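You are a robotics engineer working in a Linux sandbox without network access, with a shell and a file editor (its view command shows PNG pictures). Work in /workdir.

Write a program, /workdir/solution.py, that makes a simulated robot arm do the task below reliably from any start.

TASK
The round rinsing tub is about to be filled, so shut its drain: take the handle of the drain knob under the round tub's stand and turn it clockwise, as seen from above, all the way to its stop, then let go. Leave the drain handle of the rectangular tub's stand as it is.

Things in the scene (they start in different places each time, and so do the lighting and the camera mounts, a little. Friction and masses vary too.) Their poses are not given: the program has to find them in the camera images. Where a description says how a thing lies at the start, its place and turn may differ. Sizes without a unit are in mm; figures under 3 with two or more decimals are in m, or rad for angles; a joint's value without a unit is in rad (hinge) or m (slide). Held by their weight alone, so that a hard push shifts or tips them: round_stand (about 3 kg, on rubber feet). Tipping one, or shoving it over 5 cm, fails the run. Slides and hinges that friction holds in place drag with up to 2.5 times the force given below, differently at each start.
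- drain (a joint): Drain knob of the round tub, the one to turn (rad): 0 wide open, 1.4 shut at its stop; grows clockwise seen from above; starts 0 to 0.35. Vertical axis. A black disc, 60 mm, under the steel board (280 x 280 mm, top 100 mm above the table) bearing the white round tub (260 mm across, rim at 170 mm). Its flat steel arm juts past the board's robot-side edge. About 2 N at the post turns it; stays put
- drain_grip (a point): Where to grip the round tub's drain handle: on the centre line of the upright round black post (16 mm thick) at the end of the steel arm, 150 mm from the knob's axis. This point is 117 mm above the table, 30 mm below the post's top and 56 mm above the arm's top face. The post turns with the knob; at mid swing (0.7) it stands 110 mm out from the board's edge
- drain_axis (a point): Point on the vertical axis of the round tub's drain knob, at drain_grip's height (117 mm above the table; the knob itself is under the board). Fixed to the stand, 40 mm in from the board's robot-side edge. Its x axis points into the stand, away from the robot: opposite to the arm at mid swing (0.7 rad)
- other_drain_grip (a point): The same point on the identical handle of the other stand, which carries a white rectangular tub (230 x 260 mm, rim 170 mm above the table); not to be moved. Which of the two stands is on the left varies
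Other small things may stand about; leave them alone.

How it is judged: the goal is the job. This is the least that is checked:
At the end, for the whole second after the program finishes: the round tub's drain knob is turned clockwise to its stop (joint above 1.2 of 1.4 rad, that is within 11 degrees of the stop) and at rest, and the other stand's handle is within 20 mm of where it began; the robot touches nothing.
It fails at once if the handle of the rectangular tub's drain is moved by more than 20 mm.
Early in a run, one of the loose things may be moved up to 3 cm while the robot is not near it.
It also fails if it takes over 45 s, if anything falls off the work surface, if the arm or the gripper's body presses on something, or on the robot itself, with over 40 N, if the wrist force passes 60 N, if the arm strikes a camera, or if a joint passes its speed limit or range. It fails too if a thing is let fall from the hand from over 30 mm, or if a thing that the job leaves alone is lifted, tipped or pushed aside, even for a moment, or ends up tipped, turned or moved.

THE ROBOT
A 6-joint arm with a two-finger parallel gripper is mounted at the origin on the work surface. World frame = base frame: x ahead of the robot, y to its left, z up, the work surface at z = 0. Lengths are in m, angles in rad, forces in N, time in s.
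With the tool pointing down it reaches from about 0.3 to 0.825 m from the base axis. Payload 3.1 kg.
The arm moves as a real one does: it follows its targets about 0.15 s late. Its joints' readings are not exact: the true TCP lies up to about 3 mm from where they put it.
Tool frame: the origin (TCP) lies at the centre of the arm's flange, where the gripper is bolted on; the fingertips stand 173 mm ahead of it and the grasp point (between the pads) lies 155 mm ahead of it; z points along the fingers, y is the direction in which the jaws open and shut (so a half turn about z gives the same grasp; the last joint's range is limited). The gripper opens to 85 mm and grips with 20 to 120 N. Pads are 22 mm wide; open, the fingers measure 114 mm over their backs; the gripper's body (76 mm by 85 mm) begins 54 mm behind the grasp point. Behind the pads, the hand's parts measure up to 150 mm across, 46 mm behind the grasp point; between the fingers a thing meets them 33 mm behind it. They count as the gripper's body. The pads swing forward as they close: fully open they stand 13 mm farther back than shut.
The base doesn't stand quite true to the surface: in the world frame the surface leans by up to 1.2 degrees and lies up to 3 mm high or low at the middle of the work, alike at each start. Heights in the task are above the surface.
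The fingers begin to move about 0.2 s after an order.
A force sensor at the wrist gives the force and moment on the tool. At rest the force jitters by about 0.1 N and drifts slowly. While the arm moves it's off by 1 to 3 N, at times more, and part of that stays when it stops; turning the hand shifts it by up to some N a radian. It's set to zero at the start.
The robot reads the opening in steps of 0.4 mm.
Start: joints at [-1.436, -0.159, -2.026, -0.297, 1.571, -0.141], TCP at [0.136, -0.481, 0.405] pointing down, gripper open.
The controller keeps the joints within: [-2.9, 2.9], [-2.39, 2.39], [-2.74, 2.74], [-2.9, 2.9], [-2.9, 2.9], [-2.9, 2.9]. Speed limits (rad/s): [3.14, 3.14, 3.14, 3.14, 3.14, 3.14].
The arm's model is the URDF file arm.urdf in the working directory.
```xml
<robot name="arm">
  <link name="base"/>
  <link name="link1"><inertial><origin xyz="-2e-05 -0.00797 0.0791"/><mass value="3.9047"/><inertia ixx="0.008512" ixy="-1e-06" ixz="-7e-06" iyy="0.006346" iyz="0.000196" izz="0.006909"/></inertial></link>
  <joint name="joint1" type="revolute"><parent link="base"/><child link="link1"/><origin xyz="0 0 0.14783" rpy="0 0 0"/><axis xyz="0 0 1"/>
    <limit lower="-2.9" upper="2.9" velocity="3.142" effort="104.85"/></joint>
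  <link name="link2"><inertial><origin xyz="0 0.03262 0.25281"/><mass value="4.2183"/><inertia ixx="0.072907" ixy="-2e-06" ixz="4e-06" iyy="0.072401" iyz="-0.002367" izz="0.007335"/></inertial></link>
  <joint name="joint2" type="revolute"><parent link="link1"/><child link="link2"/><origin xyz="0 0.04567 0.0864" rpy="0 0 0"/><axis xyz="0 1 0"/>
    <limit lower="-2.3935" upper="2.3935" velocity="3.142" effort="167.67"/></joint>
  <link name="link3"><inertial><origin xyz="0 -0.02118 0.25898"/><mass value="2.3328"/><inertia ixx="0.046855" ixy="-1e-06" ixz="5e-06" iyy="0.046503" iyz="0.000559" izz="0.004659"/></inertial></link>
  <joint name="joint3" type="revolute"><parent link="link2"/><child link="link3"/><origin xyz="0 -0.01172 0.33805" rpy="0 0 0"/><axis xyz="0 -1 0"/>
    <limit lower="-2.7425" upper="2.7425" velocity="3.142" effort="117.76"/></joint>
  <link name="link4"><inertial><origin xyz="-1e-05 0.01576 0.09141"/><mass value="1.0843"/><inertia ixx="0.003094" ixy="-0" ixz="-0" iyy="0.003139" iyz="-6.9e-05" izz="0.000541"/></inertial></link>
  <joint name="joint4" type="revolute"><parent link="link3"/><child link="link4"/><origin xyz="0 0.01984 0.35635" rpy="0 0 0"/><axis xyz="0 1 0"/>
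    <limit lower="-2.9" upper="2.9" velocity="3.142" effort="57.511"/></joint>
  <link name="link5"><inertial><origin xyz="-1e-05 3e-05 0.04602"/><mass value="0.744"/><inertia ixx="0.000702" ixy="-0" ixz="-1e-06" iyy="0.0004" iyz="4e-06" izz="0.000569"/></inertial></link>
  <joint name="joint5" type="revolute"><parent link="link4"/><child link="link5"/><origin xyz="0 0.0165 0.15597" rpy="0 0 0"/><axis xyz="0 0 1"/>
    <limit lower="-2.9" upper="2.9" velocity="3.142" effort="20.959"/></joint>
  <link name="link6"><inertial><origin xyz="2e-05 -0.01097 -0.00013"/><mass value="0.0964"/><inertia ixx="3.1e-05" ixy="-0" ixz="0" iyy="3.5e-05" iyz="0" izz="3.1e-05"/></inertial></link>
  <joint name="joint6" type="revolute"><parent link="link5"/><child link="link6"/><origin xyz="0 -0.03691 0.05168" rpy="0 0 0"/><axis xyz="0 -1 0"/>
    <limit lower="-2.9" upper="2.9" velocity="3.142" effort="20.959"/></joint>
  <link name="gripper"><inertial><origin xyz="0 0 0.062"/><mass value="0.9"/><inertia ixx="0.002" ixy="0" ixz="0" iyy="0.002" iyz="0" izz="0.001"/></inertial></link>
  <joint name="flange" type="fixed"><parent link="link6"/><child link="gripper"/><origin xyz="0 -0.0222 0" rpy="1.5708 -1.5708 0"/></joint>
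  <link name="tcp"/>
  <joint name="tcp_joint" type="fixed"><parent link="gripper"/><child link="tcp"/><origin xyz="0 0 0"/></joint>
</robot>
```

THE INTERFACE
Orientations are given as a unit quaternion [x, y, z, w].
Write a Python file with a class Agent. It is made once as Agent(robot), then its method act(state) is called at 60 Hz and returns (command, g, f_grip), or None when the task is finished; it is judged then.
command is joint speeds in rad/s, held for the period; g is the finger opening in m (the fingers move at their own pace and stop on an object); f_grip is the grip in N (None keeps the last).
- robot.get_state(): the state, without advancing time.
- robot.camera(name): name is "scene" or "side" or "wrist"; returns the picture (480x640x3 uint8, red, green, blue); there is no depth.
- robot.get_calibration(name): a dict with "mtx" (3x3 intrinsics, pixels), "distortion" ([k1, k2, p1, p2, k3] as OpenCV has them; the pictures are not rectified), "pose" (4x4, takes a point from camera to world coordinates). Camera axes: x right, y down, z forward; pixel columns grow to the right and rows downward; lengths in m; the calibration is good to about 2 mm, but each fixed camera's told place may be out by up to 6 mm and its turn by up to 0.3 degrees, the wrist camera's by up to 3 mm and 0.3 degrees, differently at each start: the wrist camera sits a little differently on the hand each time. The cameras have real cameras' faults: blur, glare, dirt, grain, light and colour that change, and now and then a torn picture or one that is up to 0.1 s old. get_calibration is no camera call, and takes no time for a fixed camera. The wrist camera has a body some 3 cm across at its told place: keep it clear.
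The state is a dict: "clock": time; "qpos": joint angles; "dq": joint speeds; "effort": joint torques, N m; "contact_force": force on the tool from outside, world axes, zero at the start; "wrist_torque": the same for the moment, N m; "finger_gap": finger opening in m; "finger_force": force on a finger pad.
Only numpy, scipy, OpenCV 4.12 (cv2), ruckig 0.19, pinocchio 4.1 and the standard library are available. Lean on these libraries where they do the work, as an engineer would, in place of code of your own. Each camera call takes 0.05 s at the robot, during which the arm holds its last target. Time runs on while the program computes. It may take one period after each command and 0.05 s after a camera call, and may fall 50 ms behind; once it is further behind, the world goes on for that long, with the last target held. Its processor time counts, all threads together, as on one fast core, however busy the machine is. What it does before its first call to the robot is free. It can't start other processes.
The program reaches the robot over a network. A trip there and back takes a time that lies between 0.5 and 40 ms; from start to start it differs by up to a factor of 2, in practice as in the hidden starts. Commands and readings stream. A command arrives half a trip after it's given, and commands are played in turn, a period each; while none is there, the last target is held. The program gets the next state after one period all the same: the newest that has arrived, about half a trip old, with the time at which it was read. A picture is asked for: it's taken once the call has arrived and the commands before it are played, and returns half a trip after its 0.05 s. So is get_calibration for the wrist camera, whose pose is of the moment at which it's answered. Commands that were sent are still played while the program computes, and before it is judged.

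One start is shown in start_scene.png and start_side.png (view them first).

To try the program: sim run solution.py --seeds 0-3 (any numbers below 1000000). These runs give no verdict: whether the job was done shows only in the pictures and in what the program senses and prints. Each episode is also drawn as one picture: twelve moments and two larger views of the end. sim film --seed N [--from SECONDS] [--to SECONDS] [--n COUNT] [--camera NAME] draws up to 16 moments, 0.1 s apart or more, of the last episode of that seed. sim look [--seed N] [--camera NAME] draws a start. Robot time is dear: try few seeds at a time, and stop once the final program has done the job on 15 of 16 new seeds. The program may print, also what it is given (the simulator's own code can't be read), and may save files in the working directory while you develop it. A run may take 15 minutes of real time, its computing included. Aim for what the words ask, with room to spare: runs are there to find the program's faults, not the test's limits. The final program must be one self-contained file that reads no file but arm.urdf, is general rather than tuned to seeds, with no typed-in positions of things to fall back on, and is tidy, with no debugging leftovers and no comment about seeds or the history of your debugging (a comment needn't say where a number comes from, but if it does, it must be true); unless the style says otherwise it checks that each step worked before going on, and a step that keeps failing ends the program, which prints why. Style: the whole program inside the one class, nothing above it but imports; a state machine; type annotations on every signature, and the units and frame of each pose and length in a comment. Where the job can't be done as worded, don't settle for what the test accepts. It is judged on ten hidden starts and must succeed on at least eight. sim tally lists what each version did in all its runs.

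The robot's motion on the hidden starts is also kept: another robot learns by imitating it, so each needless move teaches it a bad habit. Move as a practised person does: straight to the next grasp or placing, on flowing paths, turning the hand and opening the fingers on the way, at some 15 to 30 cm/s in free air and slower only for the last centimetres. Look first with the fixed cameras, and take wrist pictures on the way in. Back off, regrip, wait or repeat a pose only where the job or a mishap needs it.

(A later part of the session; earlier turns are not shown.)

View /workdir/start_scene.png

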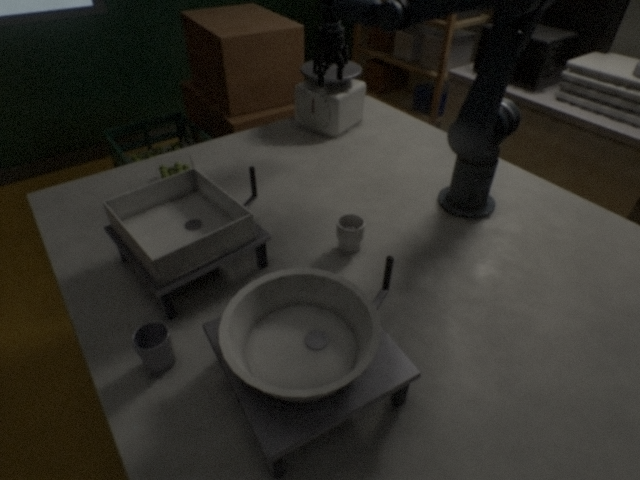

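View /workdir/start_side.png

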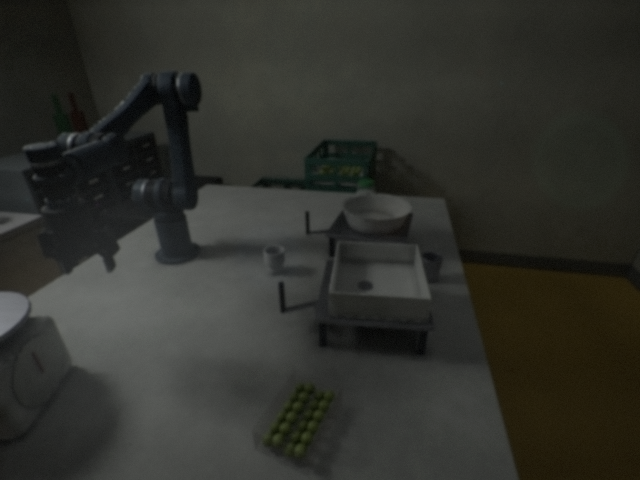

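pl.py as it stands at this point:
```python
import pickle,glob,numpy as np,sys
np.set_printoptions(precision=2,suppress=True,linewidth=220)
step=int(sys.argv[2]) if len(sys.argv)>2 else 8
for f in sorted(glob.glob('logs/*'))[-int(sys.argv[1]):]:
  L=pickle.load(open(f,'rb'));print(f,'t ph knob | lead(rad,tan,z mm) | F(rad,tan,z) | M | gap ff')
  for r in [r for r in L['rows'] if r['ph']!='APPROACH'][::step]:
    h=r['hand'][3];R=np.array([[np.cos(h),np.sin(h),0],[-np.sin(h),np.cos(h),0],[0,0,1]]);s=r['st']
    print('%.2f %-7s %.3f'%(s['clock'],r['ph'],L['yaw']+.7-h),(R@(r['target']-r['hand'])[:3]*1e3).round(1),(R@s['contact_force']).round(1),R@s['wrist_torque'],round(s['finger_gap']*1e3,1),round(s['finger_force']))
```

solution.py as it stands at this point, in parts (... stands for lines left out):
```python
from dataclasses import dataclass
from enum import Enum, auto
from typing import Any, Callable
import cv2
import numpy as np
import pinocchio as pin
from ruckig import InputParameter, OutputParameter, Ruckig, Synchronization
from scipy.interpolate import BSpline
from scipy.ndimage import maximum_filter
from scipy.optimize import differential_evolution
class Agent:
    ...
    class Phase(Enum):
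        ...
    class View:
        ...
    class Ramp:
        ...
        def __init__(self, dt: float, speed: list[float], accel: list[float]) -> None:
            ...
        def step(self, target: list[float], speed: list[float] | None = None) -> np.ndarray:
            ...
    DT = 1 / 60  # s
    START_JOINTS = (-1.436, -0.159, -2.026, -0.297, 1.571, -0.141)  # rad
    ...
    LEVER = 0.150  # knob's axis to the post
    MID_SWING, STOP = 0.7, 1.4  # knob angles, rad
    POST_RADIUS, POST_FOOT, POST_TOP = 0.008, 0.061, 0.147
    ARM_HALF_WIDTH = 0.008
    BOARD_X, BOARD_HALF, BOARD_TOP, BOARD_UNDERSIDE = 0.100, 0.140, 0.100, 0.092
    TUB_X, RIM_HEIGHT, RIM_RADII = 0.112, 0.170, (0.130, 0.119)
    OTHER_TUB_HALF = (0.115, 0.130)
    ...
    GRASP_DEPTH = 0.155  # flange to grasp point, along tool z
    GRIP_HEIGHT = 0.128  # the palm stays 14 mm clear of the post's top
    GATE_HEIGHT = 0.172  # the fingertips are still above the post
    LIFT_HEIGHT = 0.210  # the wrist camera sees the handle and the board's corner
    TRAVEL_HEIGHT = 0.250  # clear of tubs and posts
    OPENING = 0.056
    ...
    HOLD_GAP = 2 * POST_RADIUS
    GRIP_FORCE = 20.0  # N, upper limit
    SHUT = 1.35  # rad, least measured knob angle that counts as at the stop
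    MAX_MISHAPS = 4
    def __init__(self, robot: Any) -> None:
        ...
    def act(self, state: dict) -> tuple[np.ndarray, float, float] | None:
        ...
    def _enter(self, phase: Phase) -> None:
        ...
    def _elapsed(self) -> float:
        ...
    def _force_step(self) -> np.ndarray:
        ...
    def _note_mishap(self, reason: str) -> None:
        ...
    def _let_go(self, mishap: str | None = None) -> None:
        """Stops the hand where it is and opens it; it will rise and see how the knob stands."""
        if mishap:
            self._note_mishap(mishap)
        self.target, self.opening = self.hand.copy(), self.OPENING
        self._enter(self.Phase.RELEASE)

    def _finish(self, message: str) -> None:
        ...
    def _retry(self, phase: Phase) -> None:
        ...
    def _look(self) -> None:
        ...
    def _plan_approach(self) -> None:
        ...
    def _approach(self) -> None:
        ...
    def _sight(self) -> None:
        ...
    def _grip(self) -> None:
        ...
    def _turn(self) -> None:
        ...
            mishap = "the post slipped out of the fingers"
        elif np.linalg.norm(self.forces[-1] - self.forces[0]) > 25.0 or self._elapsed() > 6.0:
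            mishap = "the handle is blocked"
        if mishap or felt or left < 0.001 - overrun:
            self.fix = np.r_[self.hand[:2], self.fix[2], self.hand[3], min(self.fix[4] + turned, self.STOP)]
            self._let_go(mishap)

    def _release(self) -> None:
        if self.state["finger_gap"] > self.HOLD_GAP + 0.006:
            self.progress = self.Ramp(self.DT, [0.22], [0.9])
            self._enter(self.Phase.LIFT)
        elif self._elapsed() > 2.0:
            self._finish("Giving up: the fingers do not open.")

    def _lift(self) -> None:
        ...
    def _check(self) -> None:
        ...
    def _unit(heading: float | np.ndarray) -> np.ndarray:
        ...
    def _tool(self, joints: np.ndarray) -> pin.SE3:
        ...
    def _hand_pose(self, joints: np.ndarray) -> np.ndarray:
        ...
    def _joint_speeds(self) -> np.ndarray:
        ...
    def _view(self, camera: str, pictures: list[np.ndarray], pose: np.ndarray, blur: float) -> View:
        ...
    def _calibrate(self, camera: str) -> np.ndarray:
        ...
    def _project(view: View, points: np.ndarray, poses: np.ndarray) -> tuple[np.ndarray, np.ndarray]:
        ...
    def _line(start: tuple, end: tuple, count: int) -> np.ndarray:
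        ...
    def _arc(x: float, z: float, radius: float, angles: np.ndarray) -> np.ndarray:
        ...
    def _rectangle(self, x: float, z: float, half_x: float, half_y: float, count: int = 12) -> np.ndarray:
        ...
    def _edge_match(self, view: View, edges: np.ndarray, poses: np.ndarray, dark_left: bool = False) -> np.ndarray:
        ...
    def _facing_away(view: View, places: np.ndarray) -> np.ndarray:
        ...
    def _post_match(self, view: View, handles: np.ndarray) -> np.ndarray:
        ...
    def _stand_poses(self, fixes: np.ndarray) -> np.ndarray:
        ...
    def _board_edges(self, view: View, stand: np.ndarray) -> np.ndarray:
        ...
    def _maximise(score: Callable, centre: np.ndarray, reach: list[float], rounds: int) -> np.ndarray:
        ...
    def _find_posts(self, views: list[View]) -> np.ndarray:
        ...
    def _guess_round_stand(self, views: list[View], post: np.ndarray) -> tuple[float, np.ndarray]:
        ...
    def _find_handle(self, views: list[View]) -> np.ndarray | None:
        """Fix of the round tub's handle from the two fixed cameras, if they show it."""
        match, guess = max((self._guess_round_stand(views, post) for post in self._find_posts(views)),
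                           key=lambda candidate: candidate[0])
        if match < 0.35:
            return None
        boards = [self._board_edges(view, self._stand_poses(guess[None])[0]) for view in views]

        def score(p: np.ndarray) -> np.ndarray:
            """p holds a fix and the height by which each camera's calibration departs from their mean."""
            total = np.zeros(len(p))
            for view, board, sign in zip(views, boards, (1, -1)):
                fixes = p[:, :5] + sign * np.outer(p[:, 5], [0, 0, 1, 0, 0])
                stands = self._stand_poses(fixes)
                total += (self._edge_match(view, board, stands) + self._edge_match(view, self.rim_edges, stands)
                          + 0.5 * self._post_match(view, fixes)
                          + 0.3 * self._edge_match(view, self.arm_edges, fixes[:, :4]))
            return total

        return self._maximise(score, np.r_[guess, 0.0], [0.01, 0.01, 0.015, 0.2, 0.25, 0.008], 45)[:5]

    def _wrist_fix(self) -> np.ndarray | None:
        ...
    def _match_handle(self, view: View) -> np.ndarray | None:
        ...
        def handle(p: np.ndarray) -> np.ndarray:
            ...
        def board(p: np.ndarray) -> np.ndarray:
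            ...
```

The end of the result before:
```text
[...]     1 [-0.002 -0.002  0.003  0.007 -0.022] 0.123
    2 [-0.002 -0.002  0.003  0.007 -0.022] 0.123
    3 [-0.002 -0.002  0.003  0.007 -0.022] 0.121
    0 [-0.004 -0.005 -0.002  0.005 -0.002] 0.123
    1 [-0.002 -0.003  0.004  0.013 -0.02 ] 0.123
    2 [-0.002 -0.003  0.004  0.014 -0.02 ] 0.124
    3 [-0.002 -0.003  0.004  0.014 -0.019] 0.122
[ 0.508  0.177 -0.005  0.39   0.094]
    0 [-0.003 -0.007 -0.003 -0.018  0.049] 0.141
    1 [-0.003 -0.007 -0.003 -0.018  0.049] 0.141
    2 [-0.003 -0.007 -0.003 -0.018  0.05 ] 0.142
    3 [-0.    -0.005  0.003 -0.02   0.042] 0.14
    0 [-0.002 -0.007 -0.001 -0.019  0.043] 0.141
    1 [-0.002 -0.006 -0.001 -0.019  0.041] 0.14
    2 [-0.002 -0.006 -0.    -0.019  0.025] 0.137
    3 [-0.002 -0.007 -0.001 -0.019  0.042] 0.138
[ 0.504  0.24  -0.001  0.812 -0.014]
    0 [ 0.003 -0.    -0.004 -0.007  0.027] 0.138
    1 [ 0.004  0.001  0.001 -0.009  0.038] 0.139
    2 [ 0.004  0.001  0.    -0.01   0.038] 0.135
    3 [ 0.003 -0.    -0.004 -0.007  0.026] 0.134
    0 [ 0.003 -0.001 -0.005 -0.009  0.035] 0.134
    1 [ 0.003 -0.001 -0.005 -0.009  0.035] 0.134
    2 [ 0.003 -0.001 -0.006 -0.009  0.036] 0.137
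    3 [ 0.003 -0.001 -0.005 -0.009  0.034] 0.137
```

```bash
cd /workdir; python - <<'E'
s=open('solution.py').read()
s=s.replace("if match < 0.35","if match < 0.48")
s=s.replace('''        self.target, self.opening = self.hand.copy(), self.OPENING
        self._enter(self.Phase.RELEASE)
''','''        self._enter(self.Phase.RELEASE)
        self.origin, self.opening = self.hand.copy(), self.OPENING
''')
s=s.replace('''    def _release(self) -> None:
        if self.state["finger_gap"] > self.HOLD_GAP + 0.006:''','''    def _release(self) -> None:
        self.target = self.target + 0.4 * (self.origin - self.target)  # takes back the target's lead on the arm
        if self._elapsed() > 0.2 and self.state["finger_gap"] > self.HOLD_GAP + 0.006:''')
open('solution.py','w').write(s)
E
cat solution.py tail.txt > dev.py; sim run dev.py --seeds 0-3; sed -i 's/round(s\[.finger_force.\])/round(s["finger_force"],2)/' pl.py; python pl.py 4 6 | grep -v LIFT
```

```text
seed 0: ran (10.72 s, 0.1 s of it while the program computed)
  peaks (forces smoothed over 0.04 s; joint_speed as a share of its limit): {'wrist_N': 10.42, 'joint_speed': 0.37}
  printed:
    0.0 APPROACH [ 0.1362 -0.4774  0.2419 -1.2949] [0.5067 0.243  0.0006 0.7692 0.0665]
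       wrist (array([ 0.5078,  0.2403, -0.0036,  0.8113,  0.0123]), 'yaw', 0.124, 'axis', array([0.6111, 0.349 ]), 'post/board', array([0.56], dtype=float32), array([0.27], dtype=float32))
       wrist (array([ 0.5072,  0.2397, -0.0051,  0.8057,  0.0188]), 'yaw', 0.124, 'axis', array([0.6111, 0.3479]), 'post/board', array([0.61], dtype=float32), array([0.29], dtype=float32))
    4.69 GRIP [0.5071 0.2403 0.1318 0.809 ] [ 0.5075  0.24   -0.0019  0.8085  0.0155]
    5.19 TURN [0.5071 0.2404 0.1259 0.809 ] [ 0.5075  0.24   -0.0019  0.8085  0.0155]
    8.14 RELEASE [ 0.4873  0.4328  0.1263 -0.598 ] [ 0.4873  0.4328 -0.0019 -0.598   1.4   ]
    8.41 LIFT [ 0.4872  0.4349  0.1261 -0.6044] [ 0.4873  0.4328 -0.0019 -0.598   1.4   ]
    9.32 CHECK [ 0.4856  0.4333  0.2043 -0.5968] [ 0.4873  0.4328 -0.0019 -0.598   1.4   ]
       wrist (array([ 0.4847,  0.4338, -0.0061, -0.5799,  1.3913]), 'yaw', 0.111, 'axis', array([0.6102, 0.3516]), 'post/board', array([0.65], dtype=float32), array([0.27], dtype=float32))
    Drain shut: the wrist camera shows the knob at 1.39 rad.
    9.34 DONE [ 0.4856  0.4333  0.2046 -0.5967] [ 0.4873  0.4328 -0.0019 -0.598   1.4   ]
    /workdir/logs/1799217371106189161.pkl
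seed 1: ran (9.21 s, 0.1 s of it while the program computed)
  peaks (forces smoothed over 0.04 s; joint_speed as a share of its limit): {'wrist_N': 11.82, 'joint_speed': 0.37}
  printed:
    0.0 APPROACH [ 0.1362 -0.4774  0.2419 -1.2949] [ 0.5458 -0.3357 -0.007   0.573   0.2692]
       wrist (array([ 0.5418, -0.3353, -0.0037,  0.5784,  0.2887]), 'yaw', 0.167, 'axis', array([ 0.6674, -0.2533]), 'post/board', array([0.65], dtype=float32), array([0.22], dtype=float32))
       wrist (array([ 0.5419, -0.3343, -0.0025,  0.5872,  0.2698]), 'yaw', 0.157, 'axis', array([ 0.6668, -0.2512]), 'post/board', array([0.7], dtype=float32), array([0.24], dtype=float32))
    3.41 GRIP [ 0.5418 -0.3345  0.1282  0.5829] [ 0.5419 -0.3348 -0.0051  0.5828  0.2792]
    3.92 TURN [ 0.5418 -0.3349  0.1228  0.5827] [ 0.5419 -0.3348 -0.0051  0.5828  0.2792]
    6.72 RELEASE [ 0.5416 -0.1717  0.1253 -0.5769] [ 0.5416 -0.1717 -0.0051 -0.5769  1.4   ]
    6.99 LIFT [ 0.5436 -0.1696  0.1261 -0.5841] [ 0.5416 -0.1717 -0.0051 -0.5769  1.4   ]
    7.81 CHECK [ 0.5423 -0.1716  0.2011 -0.5787] [ 0.5416 -0.1717 -0.0051 -0.5769  1.4   ]
       wrist (array([ 0.5438, -0.1702,  0.0003, -0.5625,  1.4174]), 'yaw', 0.155, 'axis', array([ 0.6707, -0.2502]), 'post/board', array([0.64], dtype=float32), array([0.33], dtype=float32))
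    Drain shut: the wrist camera shows the knob at 1.42 rad.
    7.83 DONE [ 0.5422 -0.1715  0.2016 -0.5787] [ 0.5416 -0.1717 -0.0051 -0.5769  1.4   ]
    /workdir/logs/1799217370720427944.pkl
seed 2: ran (10.51 s, 0.1 s of it while the program computed)
  peaks (forces smoothed over 0.04 s; joint_speed as a share of its limit): {'wrist_N': 8.63, 'joint_speed': 0.37}
  printed:
    0.0 APPROACH [ 0.1362 -0.4774  0.2419 -1.2949] [ 0.51    0.1791 -0.0034  0.3908  0.0764]
       wrist (array([ 0.5058,  0.1687, -0.0084,  0.3754,  0.1436]), 'yaw', -0.181, 'axis', array([0.6453, 0.2237]), 'post/board', array([0.56], dtype=float32), array([0.29], dtype=float32))
       wrist (array([ 0.5062,  0.1706, -0.006 ,  0.3713,  0.1344]), 'yaw', -0.194, 'axis', array([0.646, 0.225]), 'post/board', array([0.6], dtype=float32), array([0.26], dtype=float32))
    4.47 GRIP [0.5068 0.1664 0.1286 0.3693] [ 0.506   0.1697 -0.0053  0.3734  0.139 ]
    4.97 TURN [0.5055 0.1714 0.1226 0.3745] [ 0.506   0.1697 -0.0053  0.3734  0.139 ]
    7.95 RELEASE [ 0.5551  0.3452  0.1222 -0.9279] [ 0.5551  0.3452 -0.0053 -0.9279  1.4   ]
    8.22 LIFT [ 0.5565  0.3465  0.1229 -0.9347] [ 0.5551  0.3452 -0.0053 -0.9279  1.4   ]
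    9.12 CHECK [ 0.5549  0.3438  0.2008 -0.9302] [ 0.5551  0.3452 -0.0053 -0.9279  1.4   ]
       wrist (array([ 0.5533,  0.347 , -0.0038, -0.9017,  1.3996]), 'yaw', -0.202, 'axis', array([0.6463, 0.2293]), 'post/board', array([0.66], dtype=float32), array([0.26], dtype=float32))
    Drain shut: the wrist camera shows the knob at 1.40 rad.
    9.13 DONE [ 0.5549  0.3438  0.2011 -0.9301] [ 0.5551  0.3452 -0.0053 -0.9279  1.4   ]
    /workdir/logs/1799217374419570713.pkl
seed 3: ran (9.87 s, 0.1 s of it while the program computed)
  peaks (forces smoothed over 0.04 s; joint_speed as a share of its limit): {'wrist_N': 8.34, 'joint_speed': 0.47}
  printed:
    0.0 APPROACH [ 0.1362 -0.4774  0.2419 -1.2949] [ 0.5187 -0.3695 -0.0031  0.8078  0.0198]
       wrist (array([ 0.5145, -0.3757, -0.0033,  0.8164,  0.0089]), 'yaw', 0.125, 'axis', array([ 0.6172, -0.2664]), 'post/board', array([0.64], dtype=float32), array([0.24], dtype=float32))
       wrist (array([ 0.5156, -0.3738, -0.0032,  0.8217,  0.0096]), 'yaw', 0.131, 'axis', array([ 0.6177, -0.264 ]), 'post/board', array([0.67], dtype=float32), array([0.27], dtype=float32))
    3.35 GRIP [ 0.5148 -0.3747  0.1305  0.8187] [ 0.515  -0.3747 -0.0031  0.819   0.0092]
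    3.85 TURN [ 0.5144 -0.3748  0.1246  0.819 ] [ 0.515  -0.3747 -0.0031  0.819   0.0092]
    7.25 RELEASE [ 0.4942 -0.1765  0.1227 -0.6466] [ 0.4942 -0.1765 -0.0031 -0.6466  1.4   ]
    7.53 LIFT [ 0.4972 -0.1753  0.1252 -0.6483] [ 0.4942 -0.1765 -0.0031 -0.6466  1.4   ]
    8.47 CHECK [ 0.4929 -0.1766  0.2029 -0.6488] [ 0.4942 -0.1765 -0.0031 -0.6466  1.4   ]
       wrist (array([ 0.496 , -0.1781, -0.0004, -0.5895,  1.3946]), 'yaw', 0.105, 'axis', array([ 0.6207, -0.2615]), 'post/board', array([0.66], dtype=float32), array([0.31], dtype=float32))
    Drain shut: the wrist camera shows the knob at 1.39 rad.
    8.48 DONE [ 0.4929 -0.1766  0.2032 -0.6484] [ 0.4942 -0.1765 -0.0031 -0.6466  1.4   ]
    /workdir/logs/1799217372824848339.pkl
seed 0 drawn, picture: /workdir/pics/film_26_0.png
seed 1 drawn, picture: /workdir/pics/film_26_1.png
seed 2 drawn, picture: /workdir/pics/film_26_2.png
seed 3 drawn, picture: /workdir/pics/film_26_3.png
4 run
logs/1799217370720427944.pkl t ph knob | lead(rad,tan,z mm) | F(rad,tan,z) | M | gap ff
3.41 GRIP    0.240 [-0.1 -0.3 -5.3] [ 3.7  5.3 -0.5] [ 0.05 -0.02  0.1 ] 56.2 0.0
3.51 GRIP    0.240 [ 0.1 -0.3 -1.2] [ 3.2  6.  -0.7] [ 0.04 -0.01  0.1 ] 56.2 0.0
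3.61 GRIP    0.240 [ 0.1 -0.1 -0.2] [ 3.7  5.8 -0.7] [ 0.04 -0.02  0.11] 56.2 0.0
3.71 GRIP    0.240 [ 0.1 -0.  -0. ] [ 3.7  5.8 -0.7] [ 0.03 -0.02  0.11] 45.1 0.0
3.81 GRIP    0.240 [ 0.1 -0.   0.1] [ 3.6  5.8 -0.7] [ 0.04 -0.02  0.12] 30.1 0.0
3.91 GRIP    0.240 [ 0.1 -0.1  0.2] [ 3.6  5.8 -0.6] [ 0.01 -0.03  0.11] 16.5 0.14
4.01 TURN    0.240 [0.1 0.4 0.2] [ 4.5  4.1 -1.5] [-0.36 -0.18  0.12] 16.1 2.34
4.11 TURN    0.240 [0.2 3.6 0.2] [ 4.8  3.5 -1. ] [-0.42 -0.19  0.1 ] 16.1 2.37
4.21 TURN    0.250 [ 0.6 10.7  0.6] [5.  1.9 4.5] [-0.58 -0.27  0.11] 16.1 2.26
4.31 TURN    0.285 [ 2.2 18.   2.4] [7.8 1.7 3.6] [-0.6  -0.75  0.1 ] 16.1 3.44
4.41 TURN    0.344 [ 2.9 23.4  2.5] [6.1 2.8 5. ] [-0.6  -0.66  0.12] 16.1 3.45
4.51 TURN    0.424 [ 3.2 25.6  2.6] [5.6 3.2 3.9] [-0.58 -0.55  0.14] 16.1 3.47
4.61 TURN    0.513 [ 3.3 26.5  2.7] [5.8 2.  3.3] [-0.56 -0.55  0.14] 16.1 3.45
4.71 TURN    0.606 [ 3.5 27.2  2.9] [5.7 0.6 1.3] [-0.54 -0.61  0.13] 16.1 3.3
4.81 TURN    0.701 [ 3.7 28.   3. ] [5.2 2.5 1.4] [-0.52 -0.72  0.11] 16.1 3.08
4.91 TURN    0.796 [ 3.9 29.4  3.1] [ 5.2  1.9 -0.1] [-0.52 -0.78  0.09] 16.1 2.76
5.01 TURN    0.893 [ 4.9 32.6  3.3] [3.4 3.2 0.6] [-0.3  -0.47  0.09] 16.1 1.28
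5.11 TURN    0.988 [ 4.8 34.   3.7] [-1.8  1.   2. ] [-0.61  0.44  0.05] 16.1 1.8
5.21 TURN    1.081 [ 3.7 31.3  4.3] [-2.5  0.8  0.9] [-0.6   0.52  0.03] 16.1 1.84
5.31 TURN    1.164 [ 2.4 25.3  4.7] [-3.2  0.2  0.5] [-0.54  0.49  0.04] 16.1 1.79
5.41 TURN    1.225 [ 1.5 18.2  4.9] [-3.   0.  -0.8] [-0.51  0.47  0.04] 16.1 1.71
5.51 TURN    1.260 [ 1.3 13.8  4.9] [-2.8  0.4  0.1] [-0.5   0.5   0.03] 16.1 1.69
5.61 TURN    1.276 [ 1.4 12.6  4.9] [-3.2  0.2 -0.3] [-0.53  0.53  0.02] 16.1 1.77
5.71 TURN    1.286 [1.8 9.5 4.7] [-1.8 -0.1 -4.3] [-0.46  0.26  0.04] 16.1 1.56
5.81 TURN    1.295 [2.1 6.5 4.1] [-0.3  0.2 -3.8] [-0.43  0.03  0.05] 16.1 1.45
5.91 TURN    1.304 [2.2 5.1 3.6] [-0.9  0.6 -3.8] [-0.44  0.04  0.04] 16.1 1.44
6.01 TURN    1.314 [2.4 4.2 3.2] [-0.9  0.2 -3.3] [-0.46  0.13  0.04] 16.1 1.45
6.11 TURN    1.325 [1.8 3.6 2.1] [-1.9  0.7 -3. ] [-0.48  0.26  0.03] 16.1 1.47
6.21 TURN    1.337 [1.  3.4 0.9] [-1.7  0.3 -2.8] [-0.48  0.24  0.04] 16.1 1.46
6.31 TURN    1.349 [ 0.4  3.2 -0.1] [-1.3  0.2 -3.4] [-0.48  0.21  0.04] 16.1 1.45
6.41 TURN    1.361 [ 0.   3.2 -1. ] [-1.3  0.5 -2.7] [-0.48  0.19  0.03] 16.1 1.45
6.51 TURN    1.373 [-0.3  3.1 -1.8] [-0.8 -0.  -3.2] [-0.48  0.17  0.04] 16.1 1.44
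6.61 TURN    1.385 [-0.6  3.1 -2.5] [-2.  -0.  -2.7] [-0.5   0.32  0.03] 16.1 1.48
6.71 TURN    1.398 [-0.8  3.6 -2.4] [-6.7 -5.   3.2] [-1.27  1.14 -0.01] 16.1 3.55
6.81 RELEASE 1.413 [-0.3 -0.6 -0.2] [-6.2 -5.6  2.1] [-1.55  1.01 -0.  ] 16.1 4.39
6.91 RELEASE 1.413 [-0.2 -1.3 -0.1] [-4.2 -3.1 -0.7] [-1.04  0.68  0.01] 16.1 3.02
7.81 CHECK   1.402 [-0.6 -0.4  3.9] [-0.6  3.   0.6] [0.02 0.02 0.04] 56.2 0.0
logs/1799217371106189161.pkl t ph knob | lead(rad,tan,z mm) | F(rad,tan,z) | M | gap ff
4.69 GRIP    -0.007 [ 0.  -0.5 -5.6] [-11.5  -0.7  -0.6] [0.   0.36 0.1 ] 56.2 0.0
4.79 GRIP    -0.007 [ 0.2 -0.3 -1.4] [-11.   -0.5  -1.2] [0.01 0.36 0.1 ] 56.2 0.0
4.89 GRIP    -0.007 [ 0.1 -0.1 -0.3] [-10.8  -0.5  -0.7] [-0.    0.36  0.09] 56.2 0.0
4.99 GRIP    -0.006 [ 0.1  0.  -0. ] [-10.7  -0.6  -0.7] [-0.    0.36  0.09] 45.1 0.0
5.09 GRIP    -0.006 [0.1 0.  0.1] [-10.8  -0.4  -0.8] [-0.    0.36  0.1 ] 30.1 0.0
5.19 TURN    -0.007 [-0.1 -0.6  0.2] [-13.7   0.2   0.8] [0.24 0.65 0.12] 16.5 1.03
5.29 TURN    -0.008 [-0.1 -0.1  0.2] [-10.9   0.2  -0.3] [0.04 0.37 0.08] 16.1 1.84
5.39 TURN    -0.007 [-0.1  3.8  0.2] [-10.6   1.1  -0.4] [0.19 0.33 0.09] 16.1 1.96
5.49 TURN    0.009 [ 0.4 12.2  0.4] [-9.  -0.7  2.2] [-0.03 -0.    0.1 ] 16.1 1.66
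5.59 TURN    0.053 [ 3.6 24.5  3.2] [-9.3 -1.7  0.4] [-0.43  0.07  0.1 ] 16.1 1.27
5.69 TURN    0.121 [ 4.5 32.7  4.1] [-13.1  -4.3   2.7] [-0.61  0.88  0.06] 16.1 1.77
5.79 TURN    0.204 [ 3.8 34.9  4.6] [-13.7  -6.6   1.5] [-0.68  0.87  0.05] 16.1 1.84
5.89 TURN    0.293 [ 2.9 35.4  4.9] [-13.5  -7.    1.2] [-0.68  0.86  0.05] 16.1 1.84
5.99 TURN    0.385 [ 2.4 35.6  5.1] [-10.4  -5.9  -0.3] [-0.66  0.75  0.05] 16.1 1.86
6.09 TURN    0.478 [ 2.7 35.7  5.1] [-8.3 -5.3 -1.9] [-0.56  0.34  0.07] 16.1 1.96
6.19 TURN    0.571 [ 1.9 35.7  5.1] [-13.1  -7.4  -1. ] [-0.69  1.    0.03] 16.1 2.41
6.29 TURN    0.664 [ 0.6 35.6  5. ] [-13.8  -8.1  -0.3] [-0.69  1.06  0.02] 16.1 2.61
6.39 TURN    0.757 [-0.5 35.3  5. ] [-12.4  -7.3  -1. ] [-0.7   1.11  0.02] 16.1 2.84
6.49 TURN    0.849 [-1.5 34.9  5.1] [-13.4  -7.3  -1.7] [-0.71  1.16  0.02] 16.1 3.05
6.59 TURN    0.942 [-2.  33.9  5.1] [-11.6  -8.4  -1.5] [-0.74  1.08  0.02] 16.1 2.73
6.69 TURN    1.033 [-1.9 31.4  5.2] [-6.8 -6.8 -0.6] [-0.69  0.75  0.01] 16.1 2.55
6.79 TURN    1.120 [-2.1 26.   5.2] [-7.2 -7.5 -2.2] [-0.62  0.55  0.  ] 16.1 2.68
6.89 TURN    1.195 [-2.5 18.7  5.2] [-5.9 -6.7 -0.7] [-0.58  0.42 -0.  ] 16.1 2.85
6.99 TURN    1.247 [-2.8 11.8  5.2] [-5.3 -6.2 -1.5] [-0.53  0.38  0.  ] 16.1 2.91
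7.09 TURN    1.275 [-2.9  8.7  5.2] [-5.7 -6.1 -2.3] [-0.52  0.37 -0.01] 16.1 2.96
7.19 TURN    1.290 [-2.8  8.5  5. ] [-4.2 -5.8 -6.3] [-0.47  0.11  0.01] 16.1 3.13
7.29 TURN    1.305 [-3.2  6.8  3.8] [-5.2 -6.5 -5.5] [-0.54  0.32  0.02] 16.1 2.14
7.39 TURN    1.317 [-4.   5.1  1. ] [-4.7 -5.8 -2.3] [-0.55  0.27  0.03] 16.1 1.42
7.49 TURN    1.329 [-4.1  5.   0.7] [-4.5 -6.  -3.1] [-0.56  0.28  0.02] 16.1 1.43
7.59 TURN    1.339 [-3.5  4.4  0.2] [-1.7 -5.8 -3.1] [-0.53 -0.19  0.04] 16.1 1.32
7.69 TURN    1.349 [-2.7  3.8 -0.3] [-1.4 -5.7 -1.9] [-0.55 -0.3   0.05] 16.1 1.3
7.79 TURN    1.360 [-1.7  3.3 -0.5] [-1.  -5.4 -1. ] [-0.55 -0.33  0.04] 16.1 1.3
7.89 TURN    1.371 [-1.   3.1 -0.5] [-0.7 -5.2 -0.2] [-0.57 -0.33  0.05] 16.1 1.3
7.99 TURN    1.382 [-0.5  3.  -0.4] [-1.1 -6.3 -0. ] [-0.57 -0.32  0.04] 16.1 1.3
8.09 TURN    1.394 [-0.2  3.  -0.3] [-1.1 -5.5  0.7] [-0.56 -0.28  0.04] 16.1 1.3
8.19 RELEASE 1.406 [0. 0. 0.] [ -3.2 -12.6   5.4] [-1.87  0.1   0.03] 16.1 4.95
8.29 RELEASE 1.410 [ 0.2 -1.4 -0. ] [ -2.5 -11.5   3.9] [-1.61  0.03  0.03] 16.1 4.27
8.39 RELEASE 1.408 [ 0.8 -1.9  0. ] [-2.7 -1.8  0.6] [0.01 0.1  0.02] 19.5 0.0
logs/1799217372824848339.pkl t ph knob | lead(rad,tan,z mm) | F(rad,tan,z) | M | gap ff
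3.35 GRIP    -0.065 [ 0.1 -0.2 -5.6] [-2.4  1.  -1.3] [0.02 0.02 0.  ] 56.2 0.0
3.45 GRIP    -0.065 [ 0.1 -0.3 -1.3] [-2.2  1.5 -1. ] [0.04 0.02 0.01] 56.2 0.0
3.55 GRIP    -0.065 [ 0.1 -0.1 -0.2] [-1.9  1.3 -0.5] [0.03 0.02 0.  ] 56.2 0.0
3.65 GRIP    -0.065 [ 0.1 -0.  -0. ] [-2.1  1.  -0.7] [0.03 0.01 0.01] 46.6 0.0
3.75 GRIP    -0.065 [ 0.1 -0.   0.1] [-2.   1.3 -0.7] [0.03 0.02 0.01] 31.6 0.0
3.85 TURN    -0.066 [ 0.4 -0.4  0.3] [-3.   8.   4.1] [1.01 0.06 0.01] 16.9 2.47
3.95 TURN    -0.066 [0.5 0.4 0.2] [-2.   5.1  3. ] [0.68 0.02 0.02] 16.1 2.96
4.05 TURN    -0.066 [0.6 4.3 0.2] [-2.   4.8  3. ] [0.64 0.01 0.01] 16.1 2.9
4.15 TURN    -0.055 [ 1.  12.1  0.9] [-1.4 -4.9  4.1] [-0.97 -0.05 -0.  ] 16.1 2.64
4.25 TURN    -0.018 [ 2.1 19.5  2. ] [-0.3 -4.8  4.4] [-0.94 -0.36  0.01] 16.1 3.18
4.35 TURN    0.043 [ 2.8 24.4  2. ] [-0.3 -5.1  3.1] [-0.96 -0.44  0.01] 16.1 3.26
4.45 TURN    0.124 [ 3.2 26.4  2.2] [ 0.  -3.6  3.6] [-0.94 -0.52  0.02] 16.1 3.41
4.55 TURN    0.214 [ 3.3 27.   2.3] [ 1.6 -2.9  2.3] [-0.93 -0.58  0.02] 16.1 3.51
4.65 TURN    0.306 [ 3.4 27.3  2.4] [ 1.1 -4.2  1.7] [-0.93 -0.54  0.03] 16.1 3.54
4.75 TURN    0.400 [ 3.5 27.5  2.5] [ 1.8 -4.1  0.2] [-0.91 -0.64  0.03] 16.1 3.49
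4.85 TURN    0.494 [ 3.6 27.9  2.6] [ 2.1 -3.  -2.4] [-0.89 -0.75  0.03] 16.1 3.37
4.95 TURN    0.588 [ 3.7 28.3  2.7] [ 1.7 -3.6 -1.9] [-0.87 -0.9   0.04] 16.1 3.18
5.05 TURN    0.683 [ 4.1 29.4  2.8] [ 3.1 -4.9 -2.3] [-0.84 -0.85  0.01] 16.1 2.92
5.15 TURN    0.784 [ 6.3 34.3  2.8] [ 0.3 -8.1 -0.9] [-1.11 -0.48  0.02] 16.1 2.38
5.25 TURN    0.882 [ 6.  35.5  3. ] [-5.5 -7.9  3.1] [-1.05  0.85 -0.06] 16.1 2.89
5.35 TURN    0.976 [ 5.1 35.1  3.4] [-6.  -5.7  2.5] [-1.03  0.95 -0.06] 16.1 2.97
5.45 TURN    1.066 [ 3.7 30.9  3.8] [-5.9 -6.   1.9] [-0.99  0.9  -0.06] 16.1 2.94
5.55 TURN    1.144 [ 2.3 23.9  4.2] [-4.9 -5.6 -0.1] [-0.92  0.82 -0.05] 16.1 2.85
5.65 TURN    1.198 [ 1.6 17.2  4.3] [-5.1 -5.2  1.2] [-0.88  0.76 -0.05] 16.1 2.75
5.75 TURN    1.228 [ 1.4 14.3  4.4] [-5.5 -5.   0.6] [-0.86  0.79 -0.04] 16.1 2.7
5.85 TURN    1.245 [ 1.3 14.5  4.4] [-5.8 -5.9  0.3] [-0.89  0.81 -0.05] 16.1 2.72
5.95 TURN    1.261 [ 1.4 13.4  4.4] [-5.3 -5.5  0.2] [-0.88  0.77 -0.05] 16.1 2.69
6.05 TURN    1.273 [ 1.4 13.   4.4] [-4.9 -5.8  0. ] [-0.85  0.66 -0.04] 16.1 2.63
6.15 TURN    1.283 [ 1.5 13.3  4.4] [-3.7 -5.7 -1. ] [-0.83  0.47 -0.02] 16.1 2.57
6.25 TURN    1.294 [ 1.5 13.5  4.4] [-2.5 -5.1 -1.4] [-0.78  0.21 -0.02] 16.1 2.47
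6.35 TURN    1.305 [ 1.7 13.3  4.4] [-0.5 -4.9 -3.1] [-0.76 -0.12 -0.01] 16.1 2.4
6.45 TURN    1.313 [ 2.2 11.1  4.4] [ 2.5 -4.8 -3.9] [-0.68 -0.5   0.02] 16.1 2.16
6.55 TURN    1.323 [2.5 9.8 4.2] [ 0.8 -5.6 -4.9] [-0.76 -0.33  0.02] 16.1 2.27
6.65 TURN    1.332 [2.6 7.9 3.7] [-2.9 -4.7 -5.8] [-0.78  0.3  -0.02] 16.1 2.45
6.75 TURN    1.342 [2.1 6.7 2.5] [-2.5 -4.6 -4.8] [-0.76  0.32 -0.02] 16.1 2.42
6.85 TURN    1.353 [2.  6.3 2.2] [-3.2 -5.3 -5. ] [-0.78  0.39 -0.02] 16.1 2.43
6.95 TURN    1.365 [2.  6.2 2.2] [-3.9 -5.2 -4.7] [-0.8   0.52 -0.03] 16.1 2.46
7.05 TURN    1.377 [2.  6.4 2.2] [-3.9 -5.6 -4. ] [-0.84  0.59 -0.04] 16.1 2.59
7.15 TURN    1.389 [1.9 5.9 2.2] [-2.7 -5.4 -5.7] [-0.87  0.42 -0.03] 16.1 2.71
7.25 RELEASE 1.400 [1.8 4.3 2.2] [-2.7 -5.3 -5.2] [-0.81  0.38 -0.03] 16.1 2.58
7.35 RELEASE 1.405 [ 0.1 -0.7  0.1] [-2.4 -5.1 -5.3] [-0.75  0.27 -0.01] 16.1 2.43
7.45 RELEASE 1.406 [-0.3 -0.9 -0.3] [-4.3 -5.5 -4.3] [-0.82  0.58 -0.03] 16.1 2.52
logs/1799217374419570713.pkl t ph knob | lead(rad,tan,z mm) | F(rad,tan,z) | M | gap ff
4.47 GRIP    0.103 [ 0.5  3.3 -5.9] [-0.2  3.  -0.5] [ 0.01  0.   -0.  ] 56.2 0.0
4.57 GRIP    0.103 [ 0.6  3.4 -1.5] [ 0.3  2.3 -0.8] [ 0.    0.01 -0.01] 56.2 0.0
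4.67 GRIP    0.103 [ 0.4  3.1 -0.3] [ 0.1  2.  -0.2] [-0.02 -0.   -0.  ] 56.2 0.0
4.77 GRIP    0.101 [ 0.2  2.  -0. ] [ 0.2  2.2 -0.5] [ 0.01  0.02 -0.  ] 45.1 0.0
4.87 GRIP    0.100 [0.2 1.2 0.1] [ 0.   2.1 -0.5] [ 0.01 -0.   -0.01] 30.1 0.0
4.97 TURN    0.098 [-0.2 -1.8  0.1] [-1.8  4.1  0.4] [0.31 0.16 0.01] 16.5 0.8
5.07 TURN    0.094 [-0.  -1.5  0.1] [ 1.  2. -1.] [-0.07 -0.23  0.01] 16.1 1.21
5.17 TURN    0.097 [0.  2.5 0.1] [ 0.2  2.  -0.6] [-0.04 -0.11  0.02] 16.1 1.7
5.27 TURN    0.114 [ 0.4 10.8  0.1] [ 0.4  1.5 -0.4] [-0.14 -0.1   0.01] 16.1 1.14
5.37 TURN    0.154 [ 0.9 19.9  0.1] [ 0.6 -0.7 -1.7] [-0.59 -0.16 -0.  ] 16.1 1.53
5.47 TURN    0.218 [ 1.7 24.8  0.5] [ 0.1 -1.7  2.8] [-0.64 -0.13  0.  ] 16.1 1.6
5.57 TURN    0.299 [ 3.6 26.6  2.8] [-0.6 -0.1  2.3] [-0.62 -0.14  0.  ] 16.1 1.59
5.67 TURN    0.388 [ 3.7 27.3  3.3] [-2.4 -2.2  1. ] [-0.66  0.4  -0.04] 16.1 1.77
5.77 TURN    0.480 [ 3.6 27.5  3.6] [-3.4 -2.9  2.3] [-0.68  0.57 -0.04] 16.1 1.83
5.87 TURN    0.573 [ 3.5 27.7  3.9] [-4.4 -4.3  1.2] [-0.66  0.62 -0.03] 16.1 1.85
5.97 TURN    0.666 [ 3.4 27.8  4.1] [-5.6 -1.9  1.1] [-0.66  0.65 -0.04] 16.1 1.86
6.07 TURN    0.760 [ 3.2 27.9  4.3] [-5.4 -2.8  1.8] [-0.63  0.61 -0.04] 16.1 1.85
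6.17 TURN    0.853 [ 3.  28.1  4.5] [-4.1 -2.7  1. ] [-0.61  0.56 -0.03] 16.1 1.84
6.27 TURN    0.946 [ 2.9 28.1  4.6] [-3.  -4.5  0.4] [-0.61  0.56 -0.03] 16.1 1.85
6.37 TURN    1.037 [ 2.9 25.9  4.7] [-3.9 -1.2 -0.1] [-0.57  0.36 -0.03] 16.1 1.83
6.47 TURN    1.123 [ 2.6 20.3  4.7] [-2.3 -1.2  0.6] [-0.54  0.29 -0.02] 16.1 1.9
6.57 TURN    1.192 [ 2.2 13.3  4.7] [-1.1 -1.6 -0.4] [-0.5   0.25 -0.03] 16.1 1.94
6.67 TURN    1.236 [2.1 7.7 4.7] [-1.9 -3.1 -0.5] [-0.47  0.24 -0.02] 16.1 1.95
6.77 TURN    1.257 [2.1 6.2 4.6] [-1.5 -1.8 -1.8] [-0.47  0.24 -0.02] 16.1 2.12
6.87 TURN    1.271 [2.2 6.  4.4] [-1.6 -2.4 -4.4] [-0.45  0.22 -0.02] 16.1 2.18
6.97 TURN    1.285 [1.8 4.5 3.3] [-1.5 -2.7 -4. ] [-0.46  0.2  -0.01] 16.1 1.68
7.07 TURN    1.297 [1.1 3.5 1.4] [-1.7 -2.5 -3.3] [-0.46  0.19 -0.01] 16.1 1.5
7.17 TURN    1.308 [1.  3.4 1. ] [-1.5 -2.3 -3.3] [-0.48  0.21 -0.02] 16.1 1.5
7.27 TURN    1.320 [0.9 3.3 0.7] [-1.3 -3.  -2.8] [-0.48  0.2  -0.01] 16.1 1.5
7.37 TURN    1.331 [0.9 3.2 0.5] [-2.  -2.7 -3.2] [-0.49  0.22 -0.02] 16.1 1.5
7.47 TURN    1.343 [0.9 3.2 0.4] [-1.4 -2.7 -3.2] [-0.48  0.23 -0.02] 16.1 1.5
7.57 TURN    1.355 [0.9 3.2 0.4] [-1.4 -2.6 -2.9] [-0.48  0.22 -0.01] 16.1 1.49
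7.67 TURN    1.366 [0.9 3.2 0.4] [-1.3 -2.5 -3.2] [-0.48  0.21 -0.01] 16.1 1.49
7.77 TURN    1.378 [1.  3.2 0.4] [-1.9 -3.  -3.3] [-0.48  0.2  -0.01] 16.1 1.49
7.87 TURN    1.390 [1.  3.2 0.4] [-1.7 -3.3 -3.1] [-0.48  0.2  -0.01] 16.1 1.49
7.97 RELEASE 1.402 [0.6 1.9 0.4] [ -1.9 -11.2   1.5] [-1.87  0.36 -0.  ] 16.1 5.32
8.07 RELEASE 1.410 [ 0.2 -1.4  0. ] [-1.7 -7.  -0.2] [-1.28  0.24 -0.01] 16.1 3.83
8.17 RELEASE 1.410 [ 0.2 -1.5 -0. ] [-1.2 -6.8 -0.7] [-1.18  0.2  -0.01] 16.1 3.49
```

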